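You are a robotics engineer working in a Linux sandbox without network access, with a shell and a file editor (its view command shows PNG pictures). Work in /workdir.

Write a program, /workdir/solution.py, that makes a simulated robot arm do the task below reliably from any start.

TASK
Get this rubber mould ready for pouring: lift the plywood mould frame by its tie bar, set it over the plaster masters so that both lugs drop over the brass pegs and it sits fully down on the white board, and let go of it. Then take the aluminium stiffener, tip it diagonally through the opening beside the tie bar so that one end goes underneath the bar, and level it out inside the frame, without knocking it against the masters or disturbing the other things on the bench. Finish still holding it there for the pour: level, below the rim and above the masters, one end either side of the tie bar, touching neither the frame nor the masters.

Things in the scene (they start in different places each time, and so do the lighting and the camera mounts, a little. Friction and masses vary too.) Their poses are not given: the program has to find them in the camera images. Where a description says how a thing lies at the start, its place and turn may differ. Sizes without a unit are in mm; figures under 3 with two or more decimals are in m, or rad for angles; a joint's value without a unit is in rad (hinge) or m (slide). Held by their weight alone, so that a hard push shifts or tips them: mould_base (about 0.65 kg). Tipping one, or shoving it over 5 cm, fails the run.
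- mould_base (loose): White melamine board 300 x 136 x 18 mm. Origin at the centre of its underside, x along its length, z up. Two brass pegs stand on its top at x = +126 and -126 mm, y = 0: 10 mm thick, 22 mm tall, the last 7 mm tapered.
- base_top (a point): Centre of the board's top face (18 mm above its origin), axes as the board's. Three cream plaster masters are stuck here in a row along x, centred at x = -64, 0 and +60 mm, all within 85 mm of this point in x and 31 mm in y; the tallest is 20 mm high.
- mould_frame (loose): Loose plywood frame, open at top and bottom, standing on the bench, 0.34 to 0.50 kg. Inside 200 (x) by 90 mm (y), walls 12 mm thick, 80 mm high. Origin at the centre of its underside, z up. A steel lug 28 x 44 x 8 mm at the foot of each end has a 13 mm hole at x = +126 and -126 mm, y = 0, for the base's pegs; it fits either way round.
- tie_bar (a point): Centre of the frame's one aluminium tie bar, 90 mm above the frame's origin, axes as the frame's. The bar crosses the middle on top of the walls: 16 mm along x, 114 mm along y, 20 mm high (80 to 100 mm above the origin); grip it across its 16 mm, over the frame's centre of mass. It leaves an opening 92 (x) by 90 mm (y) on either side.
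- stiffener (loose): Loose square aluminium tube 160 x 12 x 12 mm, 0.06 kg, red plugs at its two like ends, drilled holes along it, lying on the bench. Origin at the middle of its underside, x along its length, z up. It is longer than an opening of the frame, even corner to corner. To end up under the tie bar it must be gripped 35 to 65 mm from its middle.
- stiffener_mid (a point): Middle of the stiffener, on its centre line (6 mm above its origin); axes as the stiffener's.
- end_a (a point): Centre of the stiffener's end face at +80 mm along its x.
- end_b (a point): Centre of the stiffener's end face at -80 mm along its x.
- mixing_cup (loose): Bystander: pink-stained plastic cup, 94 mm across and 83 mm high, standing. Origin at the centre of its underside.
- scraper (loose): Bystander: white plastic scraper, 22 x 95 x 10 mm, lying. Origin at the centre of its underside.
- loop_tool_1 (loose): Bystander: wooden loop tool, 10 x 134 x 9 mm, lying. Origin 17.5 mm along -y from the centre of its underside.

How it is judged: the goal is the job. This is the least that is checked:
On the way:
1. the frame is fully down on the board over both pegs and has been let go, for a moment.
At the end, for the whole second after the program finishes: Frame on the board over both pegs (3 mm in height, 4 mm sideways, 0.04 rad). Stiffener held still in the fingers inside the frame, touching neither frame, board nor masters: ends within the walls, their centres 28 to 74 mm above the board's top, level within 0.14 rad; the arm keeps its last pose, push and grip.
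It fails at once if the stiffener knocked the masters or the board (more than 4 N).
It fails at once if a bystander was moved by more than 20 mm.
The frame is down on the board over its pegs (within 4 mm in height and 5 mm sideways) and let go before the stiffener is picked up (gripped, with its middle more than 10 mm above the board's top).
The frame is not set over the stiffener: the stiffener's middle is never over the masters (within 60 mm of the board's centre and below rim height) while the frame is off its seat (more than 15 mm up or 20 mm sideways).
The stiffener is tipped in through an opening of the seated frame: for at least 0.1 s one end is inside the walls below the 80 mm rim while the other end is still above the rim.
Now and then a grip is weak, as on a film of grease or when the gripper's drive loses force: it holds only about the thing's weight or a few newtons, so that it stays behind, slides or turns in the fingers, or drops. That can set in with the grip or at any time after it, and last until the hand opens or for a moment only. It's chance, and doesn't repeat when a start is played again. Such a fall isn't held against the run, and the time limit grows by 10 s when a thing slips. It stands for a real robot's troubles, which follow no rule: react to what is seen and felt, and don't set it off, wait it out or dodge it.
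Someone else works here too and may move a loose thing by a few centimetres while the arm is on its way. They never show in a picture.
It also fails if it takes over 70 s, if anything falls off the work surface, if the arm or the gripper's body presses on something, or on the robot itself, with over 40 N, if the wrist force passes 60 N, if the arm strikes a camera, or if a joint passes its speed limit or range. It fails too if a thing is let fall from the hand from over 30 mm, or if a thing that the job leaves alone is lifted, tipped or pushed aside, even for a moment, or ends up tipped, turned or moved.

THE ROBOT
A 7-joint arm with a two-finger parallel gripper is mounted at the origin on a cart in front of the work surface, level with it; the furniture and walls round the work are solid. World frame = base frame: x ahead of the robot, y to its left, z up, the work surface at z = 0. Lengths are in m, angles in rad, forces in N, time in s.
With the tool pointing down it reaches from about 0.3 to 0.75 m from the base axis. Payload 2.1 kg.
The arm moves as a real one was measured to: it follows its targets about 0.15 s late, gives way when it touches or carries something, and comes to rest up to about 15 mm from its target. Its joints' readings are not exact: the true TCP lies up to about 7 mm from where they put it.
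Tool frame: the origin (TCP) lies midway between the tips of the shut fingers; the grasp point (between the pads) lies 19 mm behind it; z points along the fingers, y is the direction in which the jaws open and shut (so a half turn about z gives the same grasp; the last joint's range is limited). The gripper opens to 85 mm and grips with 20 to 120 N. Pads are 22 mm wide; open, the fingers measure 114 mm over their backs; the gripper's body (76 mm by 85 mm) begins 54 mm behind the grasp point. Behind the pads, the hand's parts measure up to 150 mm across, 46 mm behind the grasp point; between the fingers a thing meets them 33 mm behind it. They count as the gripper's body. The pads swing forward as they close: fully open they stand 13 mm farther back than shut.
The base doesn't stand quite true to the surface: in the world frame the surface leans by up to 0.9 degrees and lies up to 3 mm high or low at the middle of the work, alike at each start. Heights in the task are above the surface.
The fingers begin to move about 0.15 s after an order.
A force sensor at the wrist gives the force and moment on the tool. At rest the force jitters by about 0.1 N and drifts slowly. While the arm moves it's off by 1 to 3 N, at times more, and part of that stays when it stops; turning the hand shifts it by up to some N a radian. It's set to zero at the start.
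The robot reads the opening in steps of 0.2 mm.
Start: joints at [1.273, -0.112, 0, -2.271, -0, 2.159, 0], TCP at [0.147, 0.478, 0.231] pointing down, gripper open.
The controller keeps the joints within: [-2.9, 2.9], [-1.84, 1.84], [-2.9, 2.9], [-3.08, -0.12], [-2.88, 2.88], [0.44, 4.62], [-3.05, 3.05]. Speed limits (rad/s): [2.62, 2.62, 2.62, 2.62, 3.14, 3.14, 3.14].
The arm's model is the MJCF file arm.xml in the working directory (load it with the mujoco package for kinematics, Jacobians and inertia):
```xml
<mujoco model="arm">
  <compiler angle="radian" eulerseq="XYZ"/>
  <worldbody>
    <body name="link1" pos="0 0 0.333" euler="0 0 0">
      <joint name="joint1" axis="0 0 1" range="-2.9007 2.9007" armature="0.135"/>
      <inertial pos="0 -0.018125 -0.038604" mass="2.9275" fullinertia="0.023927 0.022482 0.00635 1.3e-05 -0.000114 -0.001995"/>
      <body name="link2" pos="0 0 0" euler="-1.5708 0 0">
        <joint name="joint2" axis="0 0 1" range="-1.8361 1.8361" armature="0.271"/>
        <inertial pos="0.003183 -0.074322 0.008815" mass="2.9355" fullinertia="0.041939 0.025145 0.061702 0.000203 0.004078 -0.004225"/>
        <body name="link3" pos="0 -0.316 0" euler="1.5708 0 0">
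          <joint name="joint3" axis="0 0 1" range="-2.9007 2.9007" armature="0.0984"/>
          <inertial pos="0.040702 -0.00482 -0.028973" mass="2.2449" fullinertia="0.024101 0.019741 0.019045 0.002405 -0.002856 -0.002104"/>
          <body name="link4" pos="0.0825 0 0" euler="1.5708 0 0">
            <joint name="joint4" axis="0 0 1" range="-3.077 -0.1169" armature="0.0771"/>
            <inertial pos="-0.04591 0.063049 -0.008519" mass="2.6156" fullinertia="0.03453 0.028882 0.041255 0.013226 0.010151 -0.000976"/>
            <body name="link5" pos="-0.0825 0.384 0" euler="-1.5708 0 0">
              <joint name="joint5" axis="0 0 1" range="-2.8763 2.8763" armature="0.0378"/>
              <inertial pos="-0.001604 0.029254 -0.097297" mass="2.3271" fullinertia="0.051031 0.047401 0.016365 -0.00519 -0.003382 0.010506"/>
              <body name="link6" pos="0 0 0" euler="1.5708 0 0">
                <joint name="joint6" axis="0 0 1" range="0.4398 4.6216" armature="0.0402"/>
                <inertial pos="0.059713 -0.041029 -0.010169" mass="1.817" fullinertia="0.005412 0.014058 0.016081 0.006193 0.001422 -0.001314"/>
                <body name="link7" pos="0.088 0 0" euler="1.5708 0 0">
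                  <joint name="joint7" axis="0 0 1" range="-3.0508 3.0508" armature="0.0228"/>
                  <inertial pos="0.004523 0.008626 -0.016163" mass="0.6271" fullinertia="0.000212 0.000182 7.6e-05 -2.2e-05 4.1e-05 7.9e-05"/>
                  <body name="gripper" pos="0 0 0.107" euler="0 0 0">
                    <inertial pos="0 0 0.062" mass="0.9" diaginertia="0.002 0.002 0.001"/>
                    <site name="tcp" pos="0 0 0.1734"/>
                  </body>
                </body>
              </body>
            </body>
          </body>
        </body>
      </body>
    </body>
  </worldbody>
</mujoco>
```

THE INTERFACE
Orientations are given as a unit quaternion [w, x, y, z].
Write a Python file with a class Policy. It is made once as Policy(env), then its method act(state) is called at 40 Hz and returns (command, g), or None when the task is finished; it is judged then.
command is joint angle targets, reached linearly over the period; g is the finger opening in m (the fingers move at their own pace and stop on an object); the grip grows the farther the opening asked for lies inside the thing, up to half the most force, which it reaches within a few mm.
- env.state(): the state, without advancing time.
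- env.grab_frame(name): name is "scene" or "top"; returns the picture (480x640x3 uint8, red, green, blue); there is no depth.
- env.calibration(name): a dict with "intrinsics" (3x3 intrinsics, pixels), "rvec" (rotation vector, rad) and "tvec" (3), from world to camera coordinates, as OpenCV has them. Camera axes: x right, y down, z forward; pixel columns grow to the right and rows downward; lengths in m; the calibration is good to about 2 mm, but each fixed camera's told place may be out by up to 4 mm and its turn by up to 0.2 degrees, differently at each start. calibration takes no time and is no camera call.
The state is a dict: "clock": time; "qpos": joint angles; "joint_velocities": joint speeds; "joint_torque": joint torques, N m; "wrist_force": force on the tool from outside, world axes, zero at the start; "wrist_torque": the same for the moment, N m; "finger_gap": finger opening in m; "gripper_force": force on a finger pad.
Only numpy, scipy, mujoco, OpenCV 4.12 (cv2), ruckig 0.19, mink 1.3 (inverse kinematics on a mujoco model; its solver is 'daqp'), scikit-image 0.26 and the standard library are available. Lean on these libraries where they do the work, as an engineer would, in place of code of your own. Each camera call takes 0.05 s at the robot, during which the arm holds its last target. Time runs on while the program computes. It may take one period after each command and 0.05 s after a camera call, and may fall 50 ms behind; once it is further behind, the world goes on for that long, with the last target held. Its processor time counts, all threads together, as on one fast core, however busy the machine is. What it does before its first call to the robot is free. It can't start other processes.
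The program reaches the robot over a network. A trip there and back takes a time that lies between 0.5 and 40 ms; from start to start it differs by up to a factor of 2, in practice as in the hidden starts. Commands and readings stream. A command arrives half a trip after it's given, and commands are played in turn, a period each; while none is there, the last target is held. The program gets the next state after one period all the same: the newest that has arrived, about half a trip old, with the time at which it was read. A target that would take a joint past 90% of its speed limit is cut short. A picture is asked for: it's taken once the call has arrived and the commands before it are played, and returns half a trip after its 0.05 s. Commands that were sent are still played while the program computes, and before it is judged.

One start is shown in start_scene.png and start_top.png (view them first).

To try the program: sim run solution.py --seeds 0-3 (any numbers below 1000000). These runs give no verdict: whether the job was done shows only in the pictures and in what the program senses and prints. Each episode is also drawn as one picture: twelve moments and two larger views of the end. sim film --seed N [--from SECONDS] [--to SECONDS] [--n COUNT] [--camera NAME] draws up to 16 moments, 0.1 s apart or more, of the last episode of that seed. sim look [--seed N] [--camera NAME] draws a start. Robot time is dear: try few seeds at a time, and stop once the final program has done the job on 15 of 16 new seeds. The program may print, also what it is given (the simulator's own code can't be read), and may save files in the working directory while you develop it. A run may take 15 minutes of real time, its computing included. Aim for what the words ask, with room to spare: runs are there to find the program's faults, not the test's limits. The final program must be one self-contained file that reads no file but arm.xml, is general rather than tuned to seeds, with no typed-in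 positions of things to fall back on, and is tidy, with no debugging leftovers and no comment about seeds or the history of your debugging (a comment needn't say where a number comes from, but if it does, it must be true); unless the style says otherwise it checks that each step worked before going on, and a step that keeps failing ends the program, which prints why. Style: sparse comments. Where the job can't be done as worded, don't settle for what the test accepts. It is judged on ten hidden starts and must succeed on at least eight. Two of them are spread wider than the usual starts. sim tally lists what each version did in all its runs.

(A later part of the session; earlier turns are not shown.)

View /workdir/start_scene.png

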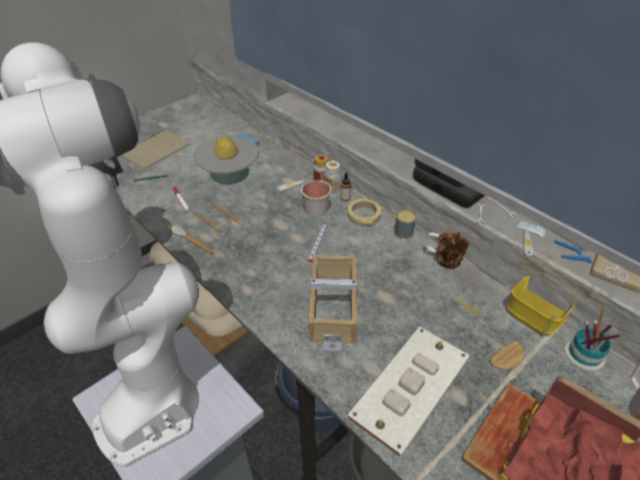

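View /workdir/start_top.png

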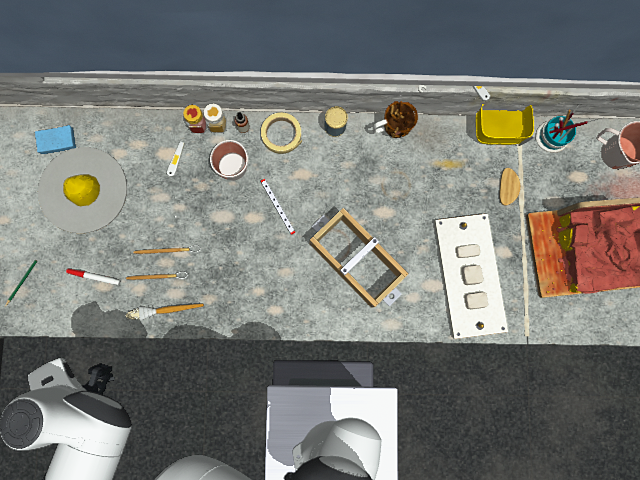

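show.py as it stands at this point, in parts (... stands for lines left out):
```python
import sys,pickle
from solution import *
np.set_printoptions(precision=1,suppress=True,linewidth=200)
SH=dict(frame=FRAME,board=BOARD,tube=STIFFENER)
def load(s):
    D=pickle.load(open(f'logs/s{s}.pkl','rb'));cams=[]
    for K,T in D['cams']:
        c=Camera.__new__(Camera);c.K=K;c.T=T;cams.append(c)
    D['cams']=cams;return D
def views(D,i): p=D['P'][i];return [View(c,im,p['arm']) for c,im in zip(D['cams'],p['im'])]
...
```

```bash
cd /workdir; cat > p1_vision.py <<'E'
"""Seat the mould frame on its pegs, then hold the stiffener level inside it.

Poses are 4x4 matrices in bench coordinates (z = 0 on the work surface), in metres.
The stiffener ("tube") is posed by its middle; its +x end is the one that is gripped.
"""
from collections import deque, namedtuple
from functools import cached_property
from itertools import combinations, product

import cv2
import mink
import mujoco
import numpy as np
import ruckig
from scipy.interpolate import PchipInterpolator
from scipy.optimize import least_squares
from scipy.spatial.distance import cdist
from scipy.spatial.transform import Rotation

cv2.setNumThreads(1)

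MM = 1e-3
DT = 0.025
BOARD_TOP = 18 * MM
RIM = 80 * MM
PLUG_SPAN = 156 * MM


# ---------------------------------------------------------------- geometry

inv, norm = np.linalg.inv, np.linalg.norm


def pose(xyz=(0, 0, 0), rotvec=(0, 0, 0)):
    T = np.eye(4)
    T[:3, :3] = cv2.Rodrigues(np.array(rotvec, float))[0]
    T[:3, 3] = xyz
    return T


def planar(x, y, z, yaw):
    return pose((x, y, z), (0, 0, yaw))


HALF_TURN = planar(0, 0, 0, np.pi)


def raised(T, dz):
    return pose((0, 0, dz)) @ T


def at_height(T, z):
    return raised(T, z - T[2, 3])


def turned_about(T, pivot, rotvec):
    return T @ pose(pivot, rotvec) @ pose(np.negative(pivot))


def apply(T, points):
    return points @ T[:3, :3].T + T[:3, 3]


def yaw_of(T):
    return np.arctan2(T[1, 0], T[0, 0])


def rotvec_of(T):
    return Rotation.from_matrix(T[:3, :3]).as_rotvec()


def tilt_of(T):
    return np.arccos(min(abs(T[2, 2]), 1))


def levelled(T, z):
    return planar(T[0, 3], T[1, 3], z, yaw_of(T))


def distance(A, B):
    """How far two poses differ at a point about 0.1 m from their origin."""
    return norm(A[:3, 3] - B[:3, 3]) + 0.1 * norm(rotvec_of(inv(A) @ B))


def facing_like(T, reference):
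    return T if T[:3, 0] @ reference[:3, 0] >= 0 else T @ HALF_TURN


def box(x0, x1, y0, y1, z0, z1):
    return np.array([[x0, y0, z0], [x1, y1, z1]]) * MM


def clearance(points, things):
    gaps = []
    for shape, T in things:
        p = apply(inv(T), points)[:, None]
        gaps.append(norm(np.maximum(np.maximum(shape.solids[:, 0] - p, p - shape.solids[:, 1]), 0), axis=2).min())
    return min(gaps)


# ---------------------------------------------------------------- shapes

RED, BLUE, WOOD, UNUSED = 0, 1, 2, -1
UP = np.array([0, 0, 1.0])

# An edge row holds: point, tangent, the normals of the two faces that meet there, the image
# channel to use where it is an outline, and the channel to use where both faces are in view.
Shape = namedtuple("Shape", "solids edges plugs")


def box_edges(b, step, outline, creases, top_only=False, hollow=False):
    rows, axes = [], np.eye(3)
    for (i, j, k), si, sj in product(((2, 1, 0), (2, 0, 1), (0, 1, 2)), (0, 1), (0, 1)):
        top = i == 2 and si == 1
        count = int((b[1, k] - b[0, k]) / (step * MM))
        if (top_only and not top) or (hollow and i != 2) or count < 3:
            continue
        normals = np.r_[axes[i] * (2 * si - 1), axes[j] * (2 * sj - 1) * (-1 if hollow else 1)]
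        for along in np.linspace(b[0, k], b[1, k], count + 2)[1:-1]:
            p = axes[i] * b[si, i] + axes[j] * b[sj, j] + axes[k] * along
            rows.append(np.r_[p, axes[k], normals, outline, creases[k] if top else UNUSED])
    return rows


def screw_edges(x, y, z):
    spokes = [np.array([np.cos(a), np.sin(a), 0]) for a in np.arange(8) * np.pi / 4]
    return [np.r_[(np.array([x, y, z]) + 4.2 * s) * MM, np.cross(UP, s), UP, -s, BLUE, BLUE] for s in spokes]


TIE_BAR = box(-8, 8, -57, 57, 80, 100)
SLAB = box(-150, 150, -68, 68, 0, 18)
FRAME = Shape(
    np.array([box(-112, 112, 45, 57, 0, 80), box(-112, 112, -57, -45, 0, 80),
              box(100, 112, -57, 57, 0, 80), box(-112, -100, -57, 57, 0, 80), TIE_BAR,
              box(112, 140, -22, 22, 0, 8), box(-140, -112, -22, 22, 0, 8)]),
    np.array(box_edges(box(-112, 112, -57, 57, 0, 80), 8, WOOD, (RED, RED))
             + box_edges(box(-100, 100, -45, 45, 0, 80), 8, WOOD, (RED, RED), hollow=True)
             + box_edges(TIE_BAR, 8, BLUE, (UNUSED, UNUSED), top_only=True)), False)
# In shadow the board's white long sides merge with its top, so those creases are not used.
BOARD = Shape(
    np.array([SLAB, box(-85, 85, -31, 31, 18, 38)]),
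    np.array(box_edges(SLAB, 7, BLUE, (UNUSED, BLUE), top_only=True)
             + [row for x, y in product((-141, 141), (-56.5, 56.5)) for row in screw_edges(x, y, 18)]), False)
TUBE = Shape(np.array([box(-80, 80, -6, 6, -6, 6)]),
             np.array(box_edges(box(-72, 72, -6, 6, -6, 6), 5, BLUE, (BLUE, BLUE), top_only=True)), True)
# The red faces of the plug at the tube's +x end: centre (mm), normal, area (mm2).
PLUG_FACES = np.array([(80, 0, 0, 1, 0, 0, 144), (78, 6, 0, 0, 1, 0, 48), (78, -6, 0, 0, -1, 0, 48),
                       (78, 0, 6, 0, 0, 1, 48), (78, 0, -6, 0, 0, -1, 48)], float)


# ---------------------------------------------------------------- vision

Evidence = namedtuple("Evidence", "points pixels normals weights outline sought")

# How far a pose may differ from its guess: x, y, z, roll, pitch, yaw.
RESTING = np.array([20 * MM, 20 * MM, 0.7 * MM, 0.003, 0.003, 0.2])
FREE = np.array([20 * MM, 20 * MM, 20 * MM, 0.2, 0.2, 0.2])
FRAME_HELD = np.array([8 * MM, 8 * MM, 3 * MM, 0.03, 0.02, 0.03])
TUBE_HELD = np.array([4 * MM, 4 * MM, 3 * MM, 0.002, 0.03, 0.01])


class Camera:
    def __init__(self, calibration):
        self.K = np.array(calibration["intrinsics"])
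        self.T = pose(np.ravel(calibration["tvec"]), np.ravel(calibration["rvec"]))
        self.fixed_spots = np.zeros((0, 2))

    def centre(self):
        return -self.T[:3, 3] @ self.T[:3, :3]

    def project(self, points, T=None):
        p = apply(self.T if T is None else T, points)
        return p[..., :2] / p[..., 2:] * self.K[0, 0] + self.K[:2, 2]

    def rays(self, pixels):
        d = np.c_[pixels, np.ones(len(pixels))] @ inv(self.K).T @ self.T[:3, :3]
        return d / norm(d, axis=1, keepdims=True)

    def on_plane(self, pixels, z):
        d, c = self.rays(pixels), self.centre()
        return c + d * ((z - c[2]) / d[:, 2:])

    def plug_points(self, T):
        """Centres of what shows of the tube's two plugs (gripped end first), in the tube's axes."""
        eye = apply(inv(T), self.centre())
        points = []
        for sign in (1, -1):
            area = PLUG_FACES[:, 6] * np.maximum(sign * PLUG_FACES[:, 3:6] @ eye, 1e-6)
            points.append(sign * MM * np.average(PLUG_FACES[:, :3], axis=0, weights=area))
        return np.array(points)


def read(image, pixels):
    return cv2.remap(image, pixels.astype(np.float32), None, cv2.INTER_LINEAR, borderMode=cv2.BORDER_REPLICATE)


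class View:
    """One picture, with the spheres (x, y, z, radius) that stand for the arm in it."""

    def __init__(self, camera, image, arm):
        self.camera, self.arm = camera, arm
        self.rgb = image.astype(np.float32)
        r, _, b = cv2.split(self.rgb)
        self.channels = cv2.GaussianBlur(cv2.merge([r, b, 1.5 * (r - b)]), (0, 0), 0.6)
        self.shade_gain = np.clip(140 / (cv2.blur(r, (5, 5)) + 10), 0.8, 2.0)

    def sample(self, pixels, channel):
        """Values at pixels (n, m, 2); row i is read from channel[i]."""
        return read(self.channels, pixels)[np.arange(len(pixels)), :, channel]

    @cached_property
    def spots(self):
        """Small red spots, other than those known to belong to the background."""
        r, g, b = cv2.split(self.rgb)
        red = cv2.GaussianBlur(np.maximum(np.minimum(r - 2 * g + b, r - g), 0), (0, 0), 0.9)
        wide = cv2.blur(red, (11, 11))
        strength = (red - wide) / (cv2.blur(r, (3, 3)) + 40)
        peaks = (strength > 0.045) & (red > 2.7 * wide) & (red >= cv2.dilate(red, np.ones((7, 7))))
        spots, offsets = [], np.mgrid[-3:4, -3:4][::-1].reshape(2, -1)
        for y, x in np.argwhere(peaks[3:-3, 3:-3]) + 3:
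            weight = np.maximum(red[y - 3:y + 4, x - 3:x + 4] - 0.4 * red[y, x], 0).ravel()
            spots.append((x, y) + offsets @ weight / weight.sum())
        spots = np.reshape(spots, (-1, 2))
        return spots[cdist(spots, self.camera.fixed_spots).min(axis=1, initial=99) > 1.5]

    def spot_distance(self, points):
        return cdist(self.camera.project(points), self.spots).min(axis=1, initial=99)

    def clear_of_arm(self, points):
        eye = self.camera.centre()
        length = norm(points - eye, axis=1, keepdims=True)
        to_arm, radius = self.arm[:, :3] - eye, self.arm[:, 3]
        along = ((points - eye) / length) @ to_arm.T
        across = (to_arm ** 2).sum(axis=1) - along ** 2
        return ~((across < radius ** 2) & (along < length + radius / 2)).any(axis=1)

    def clear_of(self, points, things):
        clear = np.ones(len(points), bool)
        for shape, T in things:
            local = inv(T)
            p = apply(local, points)
            d = apply(local, self.camera.centre()) - p + 1e-12
            t = (shape.solids[None] - p[:, None, None]) / d[:, None, None]
            enter, leave = t.min(axis=2).max(axis=2), t.max(axis=2).min(axis=2)
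            clear &= ~(leave > np.maximum(enter, 0) + MM).any(axis=1)
        return clear

    def edges(self, shape, T, others):
        """Visible edge samples: model points, pixels, normals to the brighter side, channels."""
        e, project = shape.edges, self.camera.project
        p, tangent, na, nb = e[:, 0:3], e[:, 3:6], e[:, 6:9], e[:, 9:12]
        to_eye = apply(inv(T), self.camera.centre()) - p
        to_eye /= norm(to_eye, axis=1, keepdims=True)
        a_seen, b_seen = (na * to_eye).sum(axis=1) > 0.03, (nb * to_eye).sum(axis=1) > 0.03
        channel = np.where(a_seen & b_seen, e[:, 13], e[:, 12]).astype(int)
        inward = np.where(a_seen[:, None], -nb, -na)
        world = apply(T, p)
        pixels = project(world)
        t = project(apply(T, p + MM * tangent)) - pixels
        normal = t[:, ::-1] * (1, -1) / (norm(t, axis=1, keepdims=True) + 1e-9)
        normal *= np.sign(((project(apply(T, p + MM * inward)) - pixels) * normal).sum(axis=1))[:, None]
        keep = (a_seen | b_seen) & (channel != UNUSED)
        keep &= self.clear_of(world, [(shape, T), *others]) & self.clear_of_arm(world)
        return p[keep], pixels[keep], normal[keep], channel[keep]

    def match_edges(self, shape, T, others, reach):
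        p, pixels, normal, channel = self.edges(shape, T, others)
        outline = channel != RED
        if not len(p):
            return Evidence(p, pixels, normal, np.zeros(0), outline, 0)
        steps = np.arange(-reach - 1, reach + 1.01, 0.5)
        across = pixels[:, None] + steps[:, None] * normal[:, None]
        tangent = (normal[:, ::-1] * (1, -1))[:, None]
        profile = sum(self.sample(across + s * tangent, channel) for s in (-0.8, 0, 0.8)) / 3
        slope = (profile[:, 2:] - profile[:, :-2]) * read(self.shade_gain, pixels[:, None])
        mid, steps = slope[:, 1:-1], steps[2:-2]
        peaks = mid * ((mid >= slope[:, :-2]) & (mid > slope[:, 2:]))
        best, rows = np.argmax(peaks * np.exp(-0.5 * (steps / reach) ** 2), axis=1), np.arange(len(p))
        lo, top, hi = (slope[rows, best + k] for k in range(3))
        offset = steps[best] + 0.25 * (lo - hi) / np.minimum(lo - 2 * top + hi, -1e-6)
        found = peaks[rows, best] > 6
        parts = p, pixels + offset[:, None] * normal, normal, np.minimum(top / 18, 1), outline
        return Evidence(*(part[found] for part in parts), outline.sum())

    def match_plugs(self, T, reach):
        p = self.camera.plug_points(T)
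        p = p[self.spot_distance(apply(T, p)) < reach]
        nearest = [self.spots[norm(self.spots - pixel, axis=1).argmin()] for pixel in self.camera.project(apply(T, p))]
        n = 6 * len(p)
        return Evidence(np.repeat(p, 6, axis=0), np.repeat(np.reshape(nearest, (-1, 2)), 6, axis=0),
                        np.tile(np.eye(2), (n // 2, 1)), np.full(n, 0.7), np.ones(n, bool), n)

    def match(self, shape, T, others, reach):
        evidence = self.match_edges(shape, T, others, reach)
        if not shape.plugs:
            return evidence
        plugs = self.match_plugs(T, reach + 1.5)
        return Evidence(*map(np.concatenate, zip(evidence[:-1], plugs[:-1])), evidence.sought + plugs.sought)


def misfit(camera, e, T, extrinsics=None):
    return ((camera.project(apply(T, e.points), extrinsics) - e.pixels) * e.normals).sum(axis=1) * e.weights


def cauchy(residual):
    return 0.7 * np.sign(residual) * np.sqrt(np.log1p((residual / 0.6) ** 2))


def refine(views, evidence, guess, spread, start, loss=cauchy):
    def posed(x):
        return guess @ pose(*(x * spread).reshape(2, 3))

    def residual(x):
        T = posed(x)
        return np.concatenate([*(loss(misfit(v.camera, e, T)) for v, e in zip(views, evidence)), x])

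    x = least_squares(residual, start, method="lm", max_nfev=40, ftol=1e-3).x
    return posed(x), x


def fit(views, shape, guess, spread, others=(), reaches=(4, 2.5, 1.5)):
    """Refine a pose. Returns it with its support: the share of its visible outline that was found."""
    T, x = guess, np.zeros(6)
    for reach in reaches:
        evidence = [v.match(shape, T, others, reach) for v in views]
        T, x = refine(views, evidence, guess, spread, x)
    hits = sum((e.outline & (np.abs(misfit(v.camera, e, T)) < 0.9 * e.weights)).sum()
               for v, e in zip(views, evidence))
    return T, hits / max(sum(e.sought for e in evidence), 20)


def best_fit(views, shape, guesses, spread, others=()):
    return max((fit(views, shape, T, spread, others) for T in guesses), key=lambda f: f[1], default=(None, 0.0))


def contrast(view, shape, T, others, shifts):
    """Summed edge contrast for each horizontal shift of a pose."""
    p, pixels, normal, channel = view.edges(shape, T, others)
    if not len(p):
        return np.zeros(len(shifts))
    if len(p) > 150:
        p, pixels, normal, channel = p[::2], pixels[::2], normal[::2], channel[::2]
    world, project = apply(T, p), view.camera.project
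    jacobian = np.stack([project(world + 0.01 * a) - project(world - 0.01 * a) for a in np.eye(3)[:2]], axis=1) / 0.02
    at, step = pixels[:, None] + shifts @ jacobian, 1.6 * normal[:, None]
    rise = (view.sample(at + step, channel) - view.sample(at - step, channel)) * read(view.shade_gain, at)
    return np.clip(rise / 40, -0.5, 1).sum(axis=0)


def search_near(views, shape, T, others, radius=64 * MM, turn=0.36):
    grid = np.arange(-radius, radius + MM, 4 * MM)
    shifts = np.array([s for s in product(grid, grid) if np.hypot(*s) <= radius + MM])
    found = []
    for angle in np.arange(-turn, turn + 0.01, 0.04):
        turned = T @ planar(0, 0, 0, angle)
        score = sum(contrast(v, shape, turned, others, shifts) for v in views)
        found.append((score.max(), pose((*shifts[score.argmax()], 0)) @ turned))
    return max(found, key=lambda f: f[0])[1]


def search_bench(view, shape):
    """Likely poses of the frame or the board anywhere within the arm's reach, from the top view."""
    cell, half = 5 * MM, 36
    xs, ys = np.arange(0.1, 0.95, cell), np.arange(-0.8, 0.8, cell)
    height, channel = (RIM, WOOD) if shape is FRAME else (BOARD_TOP, BLUE)
    grid = np.stack(np.meshgrid(xs, ys, [height], indexing="ij"), axis=3)[:, :, 0]
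    flat = view.sample(view.camera.project(grid), np.full(len(xs), channel))
    flat = np.clip(flat, 30, 130) if shape is FRAME else np.maximum(flat, np.percentile(flat, 70))
    u, v = np.mgrid[-half:half + 1, -half:half + 1] * cell / MM
    found = []
    for yaw in np.arange(0, np.pi, np.pi / 36):
        x, y = np.abs(u * np.cos(yaw) + v * np.sin(yaw)), np.abs(v * np.cos(yaw) - u * np.sin(yaw))
        if shape is FRAME:
            d = np.abs(np.maximum(x - 106, y - 51))
            inside, outside = d < 6, (d > 10) & (d < 24)
        else:
            d = np.maximum(x - 150, y - 68)
            inside, outside = (d < 0) & (d > -18), (d > 3) & (d < 20)
        kernel = (inside / inside.sum() - outside / outside.sum()).astype(np.float32)
        _, score, _, (j, i) = cv2.minMaxLoc(cv2.matchTemplate(flat, kernel, cv2.TM_CCORR))
        found.append((score, planar(xs[i + half], ys[j + half], 0, yaw)))
    return [T for _, T in sorted(found, key=lambda f: -f[0])[:3]]


def perched_frames(view, T):
    """Poses that look like T from above, for a frame that rests askew or on the board."""
    rim = view.camera.project(apply(T, np.array([[0, 0, RIM]])))
    for roll, pitch, floor in product((-0.3, -0.15, 0, 0.15, 0.3), (-0.13, 0, 0.13), (0, BOARD_TOP)):
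        tilted = pose(rotvec=(0, 0, yaw_of(T))) @ pose(rotvec=(roll, pitch, 0))
        height = floor + RIM * tilted[2, 2] + 0.057 * abs(roll) + 0.12 * abs(pitch)
        yield pose(view.camera.on_plane(rim, height)[0]) @ tilted @ pose((0, 0, -RIM))


def tube_between(a, b):
    d = (b - a) / norm(b - a)
    return pose((a + b) / 2, (0, 0, np.arctan2(d[1], d[0]))) @ pose(rotvec=(0, -np.arcsin(d[2]), 0))


def level_tubes(view, z):
    """Poses of a level tube at height z: pairs of red spots the right distance apart."""
    points = view.camera.on_plane(view.spots, z + 3 * MM) - 3 * MM * UP
    points = points[norm(points[:, :2], axis=1) < 0.88]
    return [tube_between(a, b) for a, b in combinations(points, 2) if abs(norm(a - b) - PLUG_SPAN) < 9 * MM]


def leaning_tubes(top, scene):
    """Poses of a tube with one plug seen by both cameras and the other by the top camera."""
    eye, other_eye = top.camera.centre(), scene.camera.centre()
    rays = top.camera.rays(top.spots)
    for ray, other_ray in product(rays, scene.camera.rays(scene.spots)):
        depth = np.linalg.lstsq(np.c_[ray, -other_ray], other_eye - eye, rcond=None)[0]
        plug = eye + depth[0] * ray
        if norm(other_eye + depth[1] * other_ray - plug) > 6 * MM or not -0.01 < plug[2] < 0.2:
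            continue
        for second, sign in product(rays, (-1, 1)):
            along = (plug - eye) @ second
            aside = norm(eye + along * second - plug)
            if 0.6 * PLUG_SPAN < aside < PLUG_SPAN + 4 * MM:
                end = eye + (along + sign * np.sqrt(max(PLUG_SPAN ** 2 - aside ** 2, 0))) * second
                if end[2] > -0.01:
                    yield tube_between(plug, end)


def adjust_cameras(views, things):
    """Refine both cameras and the bench's lean from things resting on it.

    Leaves the cameras in bench coordinates; returns the bench's pose and the things' poses.
    """
    camera_spread = np.r_[[2.3 * MM] * 3, [0.002] * 3]
    told = [v.camera.T for v in views]
    middle = pose(np.mean([T[:3, 3] for _, T in things], axis=0) * (1, 1, 0))

    def unpack(x):
        bench = middle @ pose((0, 0, 2 * MM * x[0]), (0.008 * x[1], 0.008 * x[2], 0)) @ inv(middle)
        cameras = [pose(*(d * camera_spread).reshape(2, 3)) @ T @ bench for d, T in zip(x[3:15].reshape(2, 6), told)]
        poses = [T @ planar(0.02 * d[0], 0.02 * d[1], 0, 0.1 * d[2]) for d, (_, T) in zip(x[15:].reshape(-1, 3), things)]
        return bench, cameras, poses

    # Each view is matched on its own first, since as told they disagree by some pixels.
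    evidence = []
    for (i, (shape, T)), (k, view) in product(enumerate(things), enumerate(views)):
        others = things[:i] + things[i + 1:]
        own = search_near([view], shape, T, others, radius=16 * MM, turn=0) if k else T
        own, _ = fit([view], shape, own, RESTING * (1, 1, 4, 3, 3, 0.1), others, (3, 1.5))
        evidence.append((i, k, view.match(shape, own, others, 1.5)))

    def residual(x, loss):
        _, cameras, poses = unpack(x)
        return np.concatenate([*(loss(misfit(views[k].camera, e, poses[i], cameras[k])) for i, k, e in evidence), x])

    x = np.zeros(15 + 3 * len(things))
    for loss in (np.asarray, cauchy):
        x = least_squares(residual, x, args=(loss,), method="lm", max_nfev=150, ftol=1e-3).x
    bench, cameras, poses = unpack(x)
    for view, T in zip(views, cameras):
        view.camera.T = T
    return bench, poses
E
python - <<'E'
s=open('/workdir/p2_arm.py').read()
s=s.replace('''    ("gripper", (60, -30, 20), (60, 30, 20), 40),
    ("gripper", (0, -48, 85), (0, 48, 85), 24),''','''    ("link7", (58, 22, 85), (22, 58, 85), 30), ("link7", (68, 36, 85), (36, 68, 85), 24),
    ("gripper", (0, -52, 82), (0, 52, 82), 22),''')
s=s.replace("np.linalg.norm","norm")
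s=s.replace('''        slow = np.exp(-np.abs(speed).max() / 0.1)
        self.trim += DT * slow * 1.5 * FRICTION * np.clip(error / 0.002, -1, 1)
        self.trim = np.clip(self.trim, -1.5 * FRICTION, 1.5 * FRICTION)
''','''        slow = np.exp(-np.abs(speed).max() / 0.12)
        self.trim += DT * slow * TRIM_RATE * np.clip(error / 0.002, -1.5, 1.5)
        self.trim = np.clip(self.trim, -TRIM_LIMIT, TRIM_LIMIT)
''').replace('''DELAY_STEPS = 4
''','''TRIM_RATE = np.array([1.0, 1.3, 0.9, 1.0, 0.7, 0.9, 0.4])
TRIM_LIMIT = np.array([1.0, 2.2, 1.0, 1.6, 0.8, 1.0, 0.4])
DELAY_STEPS = 4
''').replace("[0.7, 0.65, 0.65, 0.65, 0.85, 0.75, 0.48]","[0.7, 0.8, 0.65, 0.75, 0.8, 0.75, 0.45]")
s=s.replace('''        error = h[0] - measured
        if self.yielding:
            error = np.zeros(7)
''','''        error = np.zeros(7) if self.yielding else h[0] - measured
''')
open('/workdir/p2_arm.py','w').write(s)
E
cat > p3_task.py <<'E'


# ---------------------------------------------------------------- paths and grasps

DOWN = pose(rotvec=(np.pi, 0, 0))
TRAVEL_HEIGHT = 0.16
BAR_GRASP = planar(0, 0, 71 * MM, np.pi / 2) @ DOWN
FRAME_WEIGHT = 4.1
FRAME_CARRY_HEIGHT = 72 * MM
FRAME_AIM_HEIGHT = 50 * MM
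TUBE_GRIP = np.array([50 * MM, 0, 0])
TUBE_GRASP = pose(TUBE_GRIP - 4 * MM * UP) @ DOWN
TUBE_CARRY_HEIGHT = 0.22
LEAD_LENGTH = 130 * MM
MAX_DROOP = 0.3
# The tube's way in through the frame's opening at +x: its leading end's x and z (mm), and its slope.
WAY_IN = PchipInterpolator(range(7), [(46, 104, 0.49), (32, 68, 0.49), (-15, 50, 0.42), (-50, 43, 0.35),
                                      (-68, 42, 0.27), (-78, 48, 0.11), (-80, 54, 0.0)])
LAST_STAGE = 6
CHECK_STAGES = (0, 1, 3, 4.5, LAST_STAGE)


def azimuth(T):
    return np.arctan2(T[1, 3], T[0, 3])


def wrist_angle(T):
    """Roughly the last joint's angle for a hand that points down."""
    return (azimuth(T) - yaw_of(T) + np.pi) % (2 * np.pi) - np.pi


def sweep(A, B):
    """A path for the hand, and its length: round the base, turning the way the last joint allows."""
    a, b = (np.array([np.hypot(T[0, 3], T[1, 3]), azimuth(T), T[2, 3]]) for T in (A, B))
    turn = b[1] - a[1] - wrist_angle(B) + wrist_angle(A)
    rest = rotvec_of(inv(planar(0, 0, 0, turn) @ A) @ B)

    def path(u):
        radius, angle, z = a + u * (b - a)
        T = planar(0, 0, 0, turn * u) @ A @ pose(rotvec=rest * u)
        T[:3, 3] = radius * np.cos(angle), radius * np.sin(angle), z
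        return T

    return path, max(norm((b - a) * (1, (a[0] + b[0]) / 2, 1)), 0.24 * abs(turn), 0.3 * norm(rest))


def frame_route(A, B):
    """A path for the frame, and its length: it swings towards the robot, not outwards, as it turns."""
    corners = np.array([(112, 57, 0), (112, -57, 0), (140, 22, 0), (140, -22, 0)]) * MM
    outward = np.array([(np.cos(a), np.sin(a), 0) for a in (-0.9, 0, 0.9)])
    turn, shift = rotvec_of(inv(A) @ B), B[:3, 3] - A[:3, 3]

    def straight(u):
        return pose(u * shift) @ A @ pose(rotvec=u * turn)

    def extent(T):
        return (apply(T, np.vstack([corners, -corners])) @ outward.T).max(axis=0)

    def bow(u):
        return 4 * u * (1 - u)

    limit = np.maximum(extent(A), extent(B)) + 5 * MM
    depth = max(((extent(straight(u)) - limit) / outward[:, 0]).max() / bow(u) for u in np.linspace(0.1, 0.9, 9))
    depth = np.clip(depth, 0, 0.07)
    return (lambda u: pose((-depth * bow(u), 0, 0)) @ straight(u)), max(norm(shift) + depth, 0.22 * norm(turn))


def way_in(stage):
    x, z, slope = WAY_IN(stage)
    return pose((x * MM, 0, z * MM), (0, -slope, 0)) @ pose((80 * MM, 0, 0))


def hand_outline(gap):
    """Points on the outside of the gripper, in the tool's axes."""
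    half = gap / MM / 2
    rings = [(11, half + 8, 0), (13, half + 14, 20), (14, half + 15, 35), (19, half / 2 + 34, 50),
             (19, half / 2 + 46, 65), (38, half / 3 + 60, 85), (45, 45, 140)]
    return MM * np.array([(x * i, y * j, -back) for x, y, back in rings
                          for i, j in product((-1, 0, 1), (-1, -0.6, 0.6, 1))])


# ---------------------------------------------------------------- the job

class Setback(Exception):
    """A step that did not work."""


class Policy:
    def __init__(self, env):
        self.arm = Arm()
        self.env = env
        self.cameras = {name: Camera(env.calibration(name)) for name in ("top", "scene")}
        self.state = env.state()
        self.arm.halt(self.state["qpos"])
        self.forces = deque(maxlen=3)
        self.opening = 0.085
        self.holding = None
        self.stage = None
        self.setbacks = 0
        self.steps = self.job()

    def act(self, state):
        self.state = state
        self.forces.append(state["wrist_force"])
        try:
            next(self.steps)
        except StopIteration:
            return None
        except Setback as setback:
            print(f"Giving up: {setback}")
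            return None
        return self.arm.command(state["qpos"]), self.opening

    def job(self):
        self.survey()
        while True:
            try:
                if not self.seated():
                    yield from self.pick_frame()
                    yield from self.seat_frame()
                yield from self.pick_tube()
                yield from self.insert_tube()
                print("Done: the frame is seated and the stiffener is held level inside it.")
                return
            except Setback as setback:
                self.setbacks += 1
                if self.setbacks > 4:
                    raise
                print(f"Trying again: {setback}")
            yield from self.recover()

    # ---- moving and feeling

    def hand(self):
        return self.arm.forward(self.state["qpos"])

    def force(self):
        return np.mean(self.forces, axis=0)

    def pushed(self, limit):
        rest = self.force()
        return lambda: norm(self.force() - rest) > limit

    def halt(self):
        self.arm.halt(self.state["qpos"])
        self.target = self.hand()

    def tick(self):
        yield
        if self.holding and self.state["finger_gap"] < 5 * MM:
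            self.halt()
            self.holding, self.arm.payload = None, 0
            raise Setback("what was held slipped out of the fingers")

    def wait(self, seconds):
        for _ in range(round(seconds / DT)):
            yield from self.tick()

    def follow(self, path, length, speed, stop=None):
        """Move the hand along path(0..1). Returns True if stop() ended the move early."""
        if length < 0.2 * MM:
            return False
        motion, timing = ruckig.InputParameter(1), ruckig.Trajectory(1)
        motion.target_position = [length]
        motion.max_velocity, motion.max_acceleration, motion.max_jerk = [speed], [0.7], [4.0]
        ruckig.Ruckig(1).calculate(motion, timing)
        for t in np.arange(DT, timing.duration + (DELAY_STEPS + 1) * DT, DT):
            self.target = path(np.clip(timing.at_time(min(t, timing.duration))[0][0] / length, 0, 1))
            self.arm.q = self.arm.inverse(self.target, self.arm.q)
            yield from self.tick()
            if stop and stop():
                self.halt()
                return True
        return False

    def move(self, goal, speed=0.45, stop=None):
        return (yield from self.follow(*sweep(self.target, goal), speed, stop))

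    def move_freely(self, goal, speed=0.45, limit=12):
        if (yield from self.move(goal, speed, self.pushed(limit))):
            raise Setback("the hand met something on its way")

    def rise(self, z):
        if self.target[2, 3] < z - 25 * MM:
            yield from self.move(at_height(self.target, z))

    def settle(self, tolerance=2 * MM, timeout=0.5):
        for _ in range(round(timeout / DT)):
            if distance(self.target, self.hand()) < tolerance and np.abs(self.state["joint_velocities"]).max() < 0.015:
                return
            yield from self.tick()

    def fingers(self, opening):
        """Open or shut the fingers, letting the arm give way, and return the gap they stop at."""
        self.opening, self.holding = opening, None
        self.arm.yielding, self.arm.payload = True, 0
        yield from self.wait(0.25)
        gaps = deque(maxlen=4)
        for _ in range(40):
            gaps.append(self.state["finger_gap"])
            if len(gaps) == 4 and np.ptp(gaps) < 0.3 * MM:
                break
            yield
        self.arm.yielding = False
        return gaps[-1]

    # ---- seeing

    def look(self):
        arm = self.arm.spheres(self.state["qpos"], self.state["finger_gap"])
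        self.views = [View(camera, self.env.grab_frame(name), arm) for name, camera in self.cameras.items()]

    def mould(self):
        return [(BOARD, self.board), (FRAME, self.frame)]

    def survey(self):
        self.look()
        top, things = self.views[0], []
        for name, shape, guesses in (("board", BOARD, search_bench(top, BOARD)),
                                     ("frame", FRAME, search_bench(top, FRAME)),
                                     ("stiffener", TUBE, level_tubes(top, 6 * MM))):
            T, support = best_fit([top], shape, guesses, RESTING)
            if support < 0.55:
                raise Setback(f"the {name} is nowhere to be seen")
            things.append((shape, T))
        bench, (self.board, self.frame, self.tube) = adjust_cameras(self.views, things)
        self.arm.base = inv(bench)
        self.target = self.lookout = self.arm.forward(self.arm.q)
        self.first_top_view = top
        for view in self.views:
            plugs = view.camera.project(apply(self.tube, view.camera.plug_points(self.tube)))
            view.camera.fixed_spots = view.spots[cdist(view.spots, plugs).min(axis=1) > 5]

    def refind(self, shape, T, others):
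        """Follow a resting thing, which may have been moved since it was last seen."""
        if tilt_of(T) < 0.03:
            T = levelled(T, BOARD_TOP if T[2, 3] > BOARD_TOP / 2 else 0)
        found, support = fit(self.views, shape, T, RESTING, others)
        if support < 0.85:
            guess = search_near(self.views, shape, T, others)
            moved, better = fit(self.views, shape, guess, RESTING, others)
            if better > support + 0.08:
                found, support = moved, better
        if support < 0.5:
            raise Setback(f"lost sight of the {'frame' if shape is FRAME else 'board'}")
        return found

    def find_board(self):
        self.board = self.refind(BOARD, self.board, [(FRAME, self.frame)])

    def find_frame(self):
        self.frame = self.refind(FRAME, self.frame, [(BOARD, self.board)])

    def find_frame_anywhere(self):
        top, others = self.views[0], [(BOARD, self.board)]
        guesses = search_bench(top, FRAME)
        T, support = best_fit(self.views, FRAME, [*guesses, raised(self.board, BOARD_TOP)], FREE, others)
        if support < 0.85:
            T, support = best_fit(self.views, FRAME, [T, *perched_frames(top, guesses[0])], FREE, others)
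        if support < 0.55:
            raise Setback("the frame is not standing anywhere in view")
        self.frame = T

    def find_tube_anywhere(self):
        top, scene = self.views
        T, support = best_fit(self.views, TUBE, level_tubes(top, 6 * MM), RESTING, self.mould())
        if support < 0.8 or clearance(T[None, :3, 3], self.mould()) < 20 * MM:
            guesses = [*leaning_tubes(top, scene), *level_tubes(top, BOARD_TOP + 25 * MM)]
            leaning, better = best_fit(self.views, TUBE, guesses, TUBE_HELD * (2, 2, 1.5, 1, 2, 5), self.mould())
            if better > support or T is not None and clearance(T[None, :3, 3], self.mould()) == 0:
                T, support = leaning, better
        if support < 0.4:
            raise Setback("the stiffener is nowhere to be seen")
        self.tube = T

    def seated(self):
        error = inv(raised(self.board, BOARD_TOP)) @ facing_like(self.frame, self.board)
        return norm(error[:2, 3]) < 4 * MM and abs(error[2, 3]) < 4.5 * MM and norm(rotvec_of(error)) < 0.035

    def track_held_frame(self):
        hand, others = self.hand(), [(BOARD, self.board)]
        guess = hand @ self.grip
        T, support = fit(self.views, FRAME, guess, FRAME_HELD, others)
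        if support < 0.7:
            slips = [turned_about(raised(guess, -drop * MM), 0.09 * UP, (roll, 0, 0))
                     for drop, roll in product((0, 12, 24), (-0.36, -0.24, -0.12, 0, 0.12, 0.24, 0.36))]
            T, support = best_fit(self.views, FRAME, slips, FRAME_HELD * (1, 1, 2, 3, 1, 1), others)
        if support < 0.5:
            raise Setback("the frame is not where the hand should have it")
        self.frame, self.grip = T, inv(hand) @ T
        bar_depth = -apply(self.grip, 0.1 * UP)[2]
        if tilt_of(self.grip) > 0.35 or bar_depth < 8 * MM:
            raise Setback("the frame has slipped in the fingers")

    def plug_score(self, poses):
        """How well red spots confirm each pose of the tube: about 1 for each plug in each view."""
        score = 0
        for view in self.views:
            points = np.vstack([apply(T, view.camera.plug_points(poses[0])) for T in poses])
            score += np.exp(-0.5 * (view.spot_distance(points) / 2.5) ** 2).reshape(-1, 2).sum(axis=1)
        return score

    def plug_in_view(self, T):
        points = [apply(T, np.array([(x, y, 6) for y in (-6, 6)]) * MM) for x in (-79, 79)]
        return any((v.clear_of_arm(p) & v.clear_of(p, self.mould())).all() for v in self.views for p in points)

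    def track_held_tube(self):
        """Update how the tube sits in the fingers; it may have slid, or turned about the grip."""
        hand = self.hand()
        guess = hand @ self.grip
        slips = [guess] + [turned_about(guess, TUBE_GRIP, (0, pitch, 0)) @ pose((slide * MM, 0, 0))
                           for pitch, slide in product(np.arange(-1.8, 0.4, 0.04), range(-24, 25, 8))]
        score = self.plug_score(slips)
        score[0] += 0.4
        best = slips[score.argmax()]
        if score.max() < 0.6 and self.plug_in_view(guess):
            self.grip = inv(hand) @ turned_about(guess, TUBE_GRIP, (0, -1.2, 0))
            raise Setback("the stiffener is not where the hand should have it")
        evidence = [view.match_plugs(best, 5) for view in self.views]
        self.tube, _ = refine(self.views, evidence, best, TUBE_HELD, np.zeros(6), lambda r: 0.7 * r)
        self.grip = inv(hand) @ self.tube
        grip_offset = inv(self.grip)[0, 3]
        if tilt_of(self.grip) > MAX_DROOP or not 33 * MM < grip_offset < 70 * MM:
            raise Setback("the stiffener has slipped in the fingers")

    # ---- the frame

    def pick_frame(self):
        self.frame = min((self.frame, self.frame @ HALF_TURN), key=lambda F: max(
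            abs(wrist_angle(F @ BAR_GRASP)), abs(wrist_angle(facing_like(self.board, F) @ BAR_GRASP))))
        self.opening = 0.06
        yield from self.move_freely(self.frame @ raised(BAR_GRASP, 0.06))
        for height in (0.045, 0):
            for _ in range(3):
                yield from self.settle(3 * MM)
                self.look()
                before = self.frame
                self.find_frame()
                if distance(before, self.frame) < 6 * MM:
                    break
                yield from self.move_freely(self.frame @ raised(BAR_GRASP, height), 0.2, 8)
            if height:
                yield from self.move_freely(self.frame @ BAR_GRASP, 0.12, 8)
        gap = yield from self.fingers(0)
        if not 12 * MM < gap < 19 * MM:
            raise Setback("the fingers did not close on the tie bar")
        self.halt()
        self.grip = inv(self.hand()) @ self.frame
        self.holding, self.arm.payload = FRAME, FRAME_WEIGHT
        self.taken_from = self.frame
        lifted = levelled(self.frame, max(FRAME_CARRY_HEIGHT, self.frame[2, 3] + 0.04))
        yield from self.move_freely(lifted @ inv(self.grip), 0.15, 22)
        yield from self.settle(3 * MM)
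        self.look()
        self.track_held_frame()
        self.find_board()

    def aim_frame(self, offset):
        """Bring the lugs over the pegs by sight. Returns the frame's seat."""
        for attempt in range(5):
            yield from self.settle(1.5 * MM)
            self.look()
            self.track_held_frame()
            self.find_board()
            seat = pose((*offset, BOARD_TOP)) @ facing_like(self.board, self.frame)
            error = distance(at_height(seat, self.frame[2, 3]), self.frame)
            if attempt and error < (2.5 + attempt / 2) * MM and self.frame[2, 3] < FRAME_AIM_HEIGHT + 5 * MM:
                return seat
            height = FRAME_AIM_HEIGHT if error < 15 * MM else max(self.frame[2, 3], FRAME_AIM_HEIGHT + 5 * MM)
            yield from self.move_freely(at_height(seat, height) @ inv(self.grip), 0.15, 8)
        raise Setback("the frame would not line up over the pegs")

    def seat_frame(self):
        above = at_height(facing_like(self.board, self.frame), FRAME_CARRY_HEIGHT)
        route, length = frame_route(self.target @ self.grip, above)
        if (yield from self.follow(lambda u: route(u) @ inv(self.grip), length, 0.3, self.pushed(9))):
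            raise Setback("the frame met something on its way")
        for offset in np.array([(0, 0), (2.5, 2), (-2.5, -2), (-2, 2.5), (2, -2.5)]) * MM:
            seat = yield from self.aim_frame(offset)
            rest = self.force()[2]
            yield from self.move(raised(seat, -12 * MM) @ inv(self.grip), 0.03, lambda: self.force()[2] - rest > 9)
            self.arm.yielding = True
            yield from self.wait(0.1)
            self.look()
            self.arm.yielding = False
            self.track_held_frame()
            if self.frame[2, 3] < BOARD_TOP + 6 * MM:
                break
            yield from self.move(at_height(self.frame, FRAME_AIM_HEIGHT + 4 * MM) @ inv(self.grip), 0.1)
        else:
            raise Setback("the lugs would not drop over the pegs")
        yield from self.fingers(0.04)
        yield from self.move(raised(self.target, 0.075))
        self.look()
        self.find_board()
        self.frame, support = fit(self.views, FRAME, raised(self.board, BOARD_TOP), FRAME_HELD, [(BOARD, self.board)])
        if support < 0.55 or not self.seated():
            raise Setback("the frame is not down on the board")

    def put_frame_back(self):
        hand = self.taken_from @ BAR_GRASP
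        height = raised(hand, FRAME_CARRY_HEIGHT)[2, 3]
        yield from self.rise(height + 0.02)
        yield from self.move(at_height(hand, self.target[2, 3]), 0.25)
        rest = self.force()[2]
        yield from self.move(raised(hand, -10 * MM), 0.06, lambda: self.force()[2] - rest > 10)

    # ---- the stiffener

    def plan_tube_grasp(self):
        """Choose the end to grip, the way round for the hand and the opening to go in by."""
        outline, top = hand_outline(self.opening), self.first_top_view
        inside = self.tube_inside()

        def cost(option):
            tube, grasp, frame = option
            hand = tube @ grasp
            wrist = abs(wrist_angle(hand)), abs(wrist_angle(frame @ way_in(LAST_STAGE) @ grasp))
            points = apply(hand, outline)
            colours = read(top.rgb, top.camera.project(points * (1, 1, 0))[None])[0]
            clutter = np.mean((np.ptp(colours, axis=1) > 60) * np.where(points[:, 2] < 0.04, 1, 0.3))
            crowded = max(0, 1 - clearance(points, self.mould()) / (20 * MM))
            far_opening = frame[0, 0] > 0
            wrong_opening = inside and tube[:3, 0] @ frame[:3, 0] < 0
            return (100 * (max(wrist) > 2.75) + 50 * wrong_opening + 10 * crowded + 15 * clutter + 3 * far_opening
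                    + 0.3 * sum(wrist) - 20 * tube[2, 0])

        self.tube, self.grasp, self.frame = min(product(
            (self.tube, self.tube @ HALF_TURN), (TUBE_GRASP, TUBE_GRASP @ HALF_TURN),
            (self.frame, self.frame @ HALF_TURN)), key=cost)

    def tube_inside(self):
        ends = apply(inv(self.frame) @ self.tube, np.array([(-0.08, 0, 0), (0.08, 0, 0)]))
        return (np.abs(ends) < (0.1, 0.045, RIM)).all(axis=1).any()

    def check_tube_lying(self):
        """Make sure the tube still lies where it was seen. Returns how far it has been moved."""
        before = self.tube
        if before[2, 3] > 10 * MM or self.plug_score([before])[0] > 0.7:
            return 0
        guesses = [T for view in self.views for T in level_tubes(view, 6 * MM)]
        guesses = [facing_like(T, before) for T in guesses if norm(T[:3, 3] - before[:3, 3]) < 0.08]
        if not guesses and not self.plug_in_view(before) and self.setbacks:
            return 0
        T, support = best_fit(self.views, TUBE, guesses, RESTING, self.mould())
        if support < 0.4:
            raise Setback("the stiffener is no longer where it was seen")
        self.tube = T
        return distance(before, T)

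    def pick_tube(self):
        on_bench = self.tube[2, 3] < 10 * MM
        self.opening = 0.042 if on_bench else 0.028
        self.plan_tube_grasp()
        hover = self.tube @ raised(self.grasp, 0.04)
        yield from self.move_freely(at_height(hover, max(TRAVEL_HEIGHT, hover[2, 3])))
        yield from self.move_freely(hover, 0.25, 8)
        yield from self.settle(3 * MM)
        self.look()
        self.find_board()
        self.find_frame()
        if not self.seated():
            raise Setback("the frame is off its seat")
        if self.check_tube_lying() > 3 * MM:
            yield from self.move_freely(self.tube @ raised(self.grasp, 0.03), 0.2, 8)
        if on_bench:
            yield from self.move_freely(self.tube @ raised(self.grasp, 16 * MM), 0.1, 8)
            if not (yield from self.move(self.tube @ raised(self.grasp, -20 * MM), 0.03, self.pushed(4))):
                raise Setback("the fingers did not find the bench")
            yield from self.move(raised(self.target, 4 * MM))
        else:
            yield from self.move(self.tube @ self.grasp, 0.03, self.pushed(4))
        yield from self.settle()
        gap = yield from self.fingers(0)
        if not 7 * MM < gap < 15 * MM:
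            raise Setback("the fingers did not close on the stiffener")
        # The jaws centre and square the tube; along it and in depth it stays where it lay.
        hand = self.hand()
        offset = inv(self.grasp) @ inv(self.tube) @ hand
        self.grip = pose((-offset[0, 3], 0, -offset[2, 3])) @ inv(self.grasp)
        self.holding, self.taken_from = TUBE, self.tube
        self.halt()

    def hand_for(self, stage):
        return self.frame @ way_in(stage) @ inv(self.grip)

    def slide_tube(self, end, stop):
        start = self.stage

        def path(u):
            self.stage = start + u * (end - start)
            return self.hand_for(self.stage)

        return (yield from self.follow(path, 0.04 * abs(end - start), 0.05, stop))

    def check_tube(self):
        yield from self.settle()
        self.look()
        self.track_held_tube()

    def bring_tube(self):
        """Carry the tube to just above the opening."""
        yield from self.move_freely(raised(self.target, 0.03), 0.15, 8)
        yield from self.check_tube()
        yield from self.move_freely(at_height(self.target, TUBE_CARRY_HEIGHT))
        yield from self.move_freely(raised(self.hand_for(0), 0.045), 0.4, 8)
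        for height in (0.01, 0):
            yield from self.check_tube()
            self.find_frame()
            yield from self.move_freely(raised(self.hand_for(0), height), 0.15, 5)
            if distance(self.tube, raised(self.frame @ way_in(0), self.tube[2, 3] - (self.frame @ way_in(0))[2, 3])) < 0.015:
                break
        self.stage = 0

    def insert_tube(self):
        if self.tube_inside():
            grip = apply(inv(self.frame) @ self.tube, TUBE_GRIP)
            self.stage = min(np.linspace(0, LAST_STAGE, 25), key=lambda s: norm(apply(way_in(s), TUBE_GRIP) - grip))
        else:
            yield from self.bring_tube()
        for _ in range(10):
            stage = next((s for s in CHECK_STAGES if s > self.stage + 0.01), LAST_STAGE)
            touched = self.pushed(3)
            if distance(self.target, self.hand_for(self.stage)) > 0.5 * MM:
                yield from self.move(self.hand_for(self.stage), 0.05, touched)
            if (yield from self.slide_tube(stage, touched)):
                yield from self.slide_tube(max(self.stage - 0.4, 0), None)
            yield from self.check_tube()
            if self.stage < 2 or self.stage == LAST_STAGE:
                self.find_frame()
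            if self.stage == LAST_STAGE and self.tube_in_place():
                self.arm.yielding = True
                yield from self.wait(0.2)
                return
        raise Setback("the stiffener would not go in")

    def tube_in_place(self):
        ends = np.array([(-0.08, 0, 0), (0.08, 0, 0)])
        return norm(apply(self.tube, ends) - apply(self.frame @ way_in(LAST_STAGE), ends), axis=1).max() < 6 * MM

    def put_tube_back(self):
        if self.stage:
            yield from self.move(self.hand_for(self.stage) if tilt_of(self.grip) < 0.5 else self.target, 0.05)
            if tilt_of(self.grip) < 0.5:
                yield from self.slide_tube(0, self.pushed(8))
        droop = np.clip(np.arctan2(-self.grip[2, 0], abs(self.grip[0, 0])), 0, 1.35)
        place = levelled(self.taken_from, 6 * MM)
        if norm(self.target[:2, 3] - (place @ self.grasp)[:2, 3]) > 0.02:
            yield from self.rise(TUBE_CARRY_HEIGHT + 0.04)
            droop = max(droop, 1.0) if droop > MAX_DROOP else droop

        def lowering(u):
            angle = droop + u * (0.06 - droop)
            return pose(place[:3, :3] @ (LEAD_LENGTH * np.array([np.cos(angle) - 1, 0, np.sin(angle)]))) @ place @ self.grasp

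        if self.target[2, 3] > TUBE_CARRY_HEIGHT:
            yield from self.move(at_height(lowering(0), self.target[2, 3]), 0.35)
        yield from self.move(lowering(0), 0.2, self.pushed(10))
        yield from self.follow(lowering, LEAD_LENGTH * abs(droop - 0.06), 0.12, self.pushed(25))

    # ---- starting over

    def recover(self):
        try:
            if self.holding is FRAME:
                yield from self.put_frame_back()
            elif self.holding is TUBE:
                yield from self.put_tube_back()
        except Setback as setback:
            print(f"Meanwhile: {setback}")
        self.stage = None
        yield from self.fingers(max(self.state["finger_gap"], 0.028))
        yield from self.rise(TRAVEL_HEIGHT + 0.03)
        yield from self.move(self.lookout, 0.55)
        self.look()
        self.find_frame_anywhere()
        self.find_board()
        self.find_tube_anywhere()
E
python - <<'E'
s=open('/workdir/p2_arm.py').read()
a=s.index("    def start(");b=s.index("    def halt(")
s=s[:a]+s[b:]
s=s.replace("        self.yielding = False\n","        self.yielding = False\n        self.history = deque(maxlen=DELAY_STEPS + 1)\n        self.trim, self.lean = np.zeros(7), np.zeros(7)\n").replace("[q.copy()] * len(self.history)","[q.copy()] * self.history.maxlen")
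open('/workdir/p2_arm.py','w').write(s)
E
cat > vt.py <<'E'
from show import *
import time
for s in range(12):
    d=pickle.load(open(f'data/s{s}.pkl','rb'));t=time.process_time()
    V=[View(Camera(d['cal_'+c]),d[c][0],np.zeros((0,4))) for c in('top','scene')]
    B,sb=best_fit(V[:1],BOARD,search_bench(V[0],BOARD),RESTING)
    F,sf=best_fit(V[:1],FRAME,search_bench(V[0],FRAME),RESTING)
    c=level_tubes(V[0],6*MM)
    S,ss=best_fit(V[:1],TUBE,c,RESTING)
    t1=time.process_time()
    th=[(BOARD,B),(FRAME,F),(TUBE,S)]
    bench,P=adjust_cameras(V,th)
    th=[(a[0],p) for a,p in zip(th,P)]
    print(s,'%.2f %.2f %.2f'%(sb,sf,ss),len(c),[len(v.spots) for v in V],'t %.2f %.2f'%(t1-t,time.process_time()-t1),'bench z',round(apply(bench,np.array([.52,-.05,0]))[2]*1e3,1),rotvec_of(bench)*1e3,[v.spot_distance(apply(P[2],v.camera.plug_points(P[2]))) for v in V],end=' ')
    for i,(sh,T) in enumerate(th):
        o=th[:i]+th[i+1:]
        r=[fit([v],sh,T,RESTING,o) for v in V]
        print('|%.2f %.2f'%(r[0][1],r[1][1]),(r[0][0]-r[1][0])[:2,3]*1e3,end='')
    print()
E
cat p1_vision.py p2_arm.py p3_task.py > solution.py; sed -i 's/tube=STIFFENER/tube=TUBE/; s/c.K=K;c.T=T;/c.K=K;c.T=T;c.fixed_spots=np.zeros((0,2));/' show.py; python vt.py
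python - <<'E'
from show import *
for s in (2,3):
  D=load(s);last={}
  for i,p in enumerate(D['P']):
    V=views(D,i)
    for n,A,B in p['fits']: last[n]=A
    if 'board' in last and 'frame' in last and i<9:
      last.setdefault('b0',last['board'])
      T,su=fit(V,BOARD,last['b0'],RESTING,[(FRAME,last['frame'])]);print(s,i,'board',(T-last['b0'])[:3,3]*1e3,'%.2f'%su,'frame %.2f'%fit(V,FRAME,last['frame'],FRAME_HELD,[(BOARD,T)])[1])
    if s==2 and 'tube' in last: print(i,[v.spot_distance(apply(last['tube'],v.camera.plug_points(last['tube']))) for v in V],[len(v.spots) for v in V])
E
```

```text
0 1.00 0.99 1.00 1 [13, 11] t 0.12 0.07 bench z -1.3 [  8.6 -13.7   0. ] [array([0.3, 0.3]), array([0.7, 1. ])] |1.00 1.00 [0.3 0. ]|0.99 0.96 [-0.3 -0.3]|1.00 0.96 [0.7 0.3]
1 1.00 0.95 1.00 1 [12, 12] t 0.10 0.07 bench z -2.5 [  1.3 -13.3   0. ] [array([0.1, 0.3]), array([0.7, 0.8])] |1.00 0.94 [ 0.3 -0. ]|0.95 0.96 [-0.2 -0.2]|1.00 0.90 [-0.3  0.3]
2 1.00 0.98 1.00 1 [14, 10] t 0.10 0.07 bench z -1.3 [  6.7 -13.2   0. ] [array([0.1, 0.4]), array([0.4, 0.4])] |1.00 1.00 [0.3 0.2]|0.96 0.96 [-0.1 -0.5]|1.00 1.00 [-1.4 -0. ]
3 1.00 0.98 1.00 1 [12, 11] t 0.10 0.07 bench z -2.0 [ -0.2 -15.1   0. ] [array([0.1, 0.3]), array([0.6, 0.3])] |1.00 0.98 [0.4 0.1]|0.99 0.98 [-0.1 -0.5]|1.00 0.97 [-1.7 -0.4]
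4 1.00 0.93 1.00 1 [13, 14] t 0.10 0.07 bench z -2.4 [  6.1 -12.3   0. ] [array([0.2, 0.3]), array([0.5, 0.4])] |1.00 1.00 [-0.2 -0. ]|0.94 0.99 [-0.1 -0. ]|1.00 1.00 [-0.1 -0.7]
5 1.00 0.97 1.00 1 [10, 12] t 0.10 0.08 bench z -2.6 [  0.6 -14.2   0. ] [array([0.2, 0.3]), array([0.3, 0.5])] |1.00 1.00 [ 0.2 -0. ]|0.88 0.98 [-0.5 -0.3]|1.00 1.00 [-0.1 -0.9]
6 1.00 0.85 1.00 1 [14, 10] t 0.10 0.07 bench z -0.2 [  3.3 -16.5   0. ] [array([0.1, 0.1]), array([0.8, 0.7])] |1.00 0.99 [ 0.  -0.1]|0.90 0.99 [-0. -0.]|1.00 1.00 [ 0.1 -0. ]
7 1.00 0.99 1.00 1 [15, 12] t 0.10 0.07 bench z -2.2 [  2.  -16.2   0. ] [array([0.1, 0.2]), array([0.6, 0.3])] |1.00 1.00 [ 0.1 -0.1]|0.99 0.97 [-0.2 -0. ]|1.00 1.00 [-0.7 -1.7]
8 0.98 0.98 1.00 1 [14, 10] t 0.10 0.07 bench z -0.7 [  4.3 -15.3   0. ] [array([0.1, 0.2]), array([0.3, 0.3])] |1.00 0.96 [-0.2  0.1]|0.98 0.92 [ 0.3 -0.1]|1.00 1.00 [-0.2 -0.2]
9 0.99 0.97 1.00 1 [11, 10] t 0.10 0.07 bench z -2.2 [  4.8 -15.2   0. ] [array([0.1, 0.4]), array([0.8, 0.1])] |1.00 1.00 [0.2 0.4]|0.97 0.96 [-0.2 -0.4]|1.00 1.00 [-1.7 -2.2]
10 1.00 0.99 1.00 1 [14, 12] t 0.10 0.07 bench z -1.5 [  6.9 -13.6   0. ] [array([0.3, 0.3]), array([0.7, 0.7])] |1.00 0.99 [0.4 0.2]|0.98 0.95 [-0.5 -0.6]|1.00 0.96 [ 0.4 -0.2]
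11 0.99 0.99 1.00 5 [16, 10] t 0.13 0.07 bench z -1.1 [ 4.1 -9.1  0. ] [array([0.2, 0.3]), array([0.2, 0.4])] |1.00 0.97 [0.2 0. ]|0.99 0.99 [ 0.  -0.2]|1.00 1.00 [-0.6 -0.3]
2 3 board [ 0.2  0.1 -0.1] 0.96 frame 0.92
2 4 board [0.  0.8 0.3] 0.97 frame 0.87
2 5 board [0.  0.3 0.3] 0.97 frame 0.89
2 6 board [-0.   0.3  0.3] 0.97 frame 0.89
2 7 board [-0.1  0.2  0.3] 0.97 frame 0.90
2 8 board [-0.1  0.2  0.3] 0.97 frame 0.88
9 [array([61.1,  0.4]), array([ 0.1, 39. ])] [13, 9]
10 [array([61.1,  0.4]), array([0.2, 0.7])] [14, 12]
11 [array([67.5,  0.6]), array([0.1, 1. ])] [14, 10]
12 [array([99., 99.]), array([0.3, 1.8])] [13, 9]
13 [array([99., 99.]), array([0.2, 2.1])] [13, 9]
14 [array([99. , 89.5]), array([0.1, 1.8])] [14, 10]
15 [array([99. , 72.1]), array([0.2, 1.2])] [12, 7]
16 [array([62.7,  0.6]), array([0. , 1.2])] [13, 8]
3 3 board [ 0.1  0.1 -0.1] 1.00 frame 0.90
3 4 board [-0.2  0.9  0.6] 0.88 frame 0.85
3 5 board [0.  0.1 0.2] 0.90 frame 0.88
3 6 board [0.2 0.2 0.2] 0.91 frame 0.88
3 7 board [0.3 0.2 0.2] 0.91 frame 0.88
3 8 board [-0.7 -0.7  0.1] 0.97 frame 0.85
```

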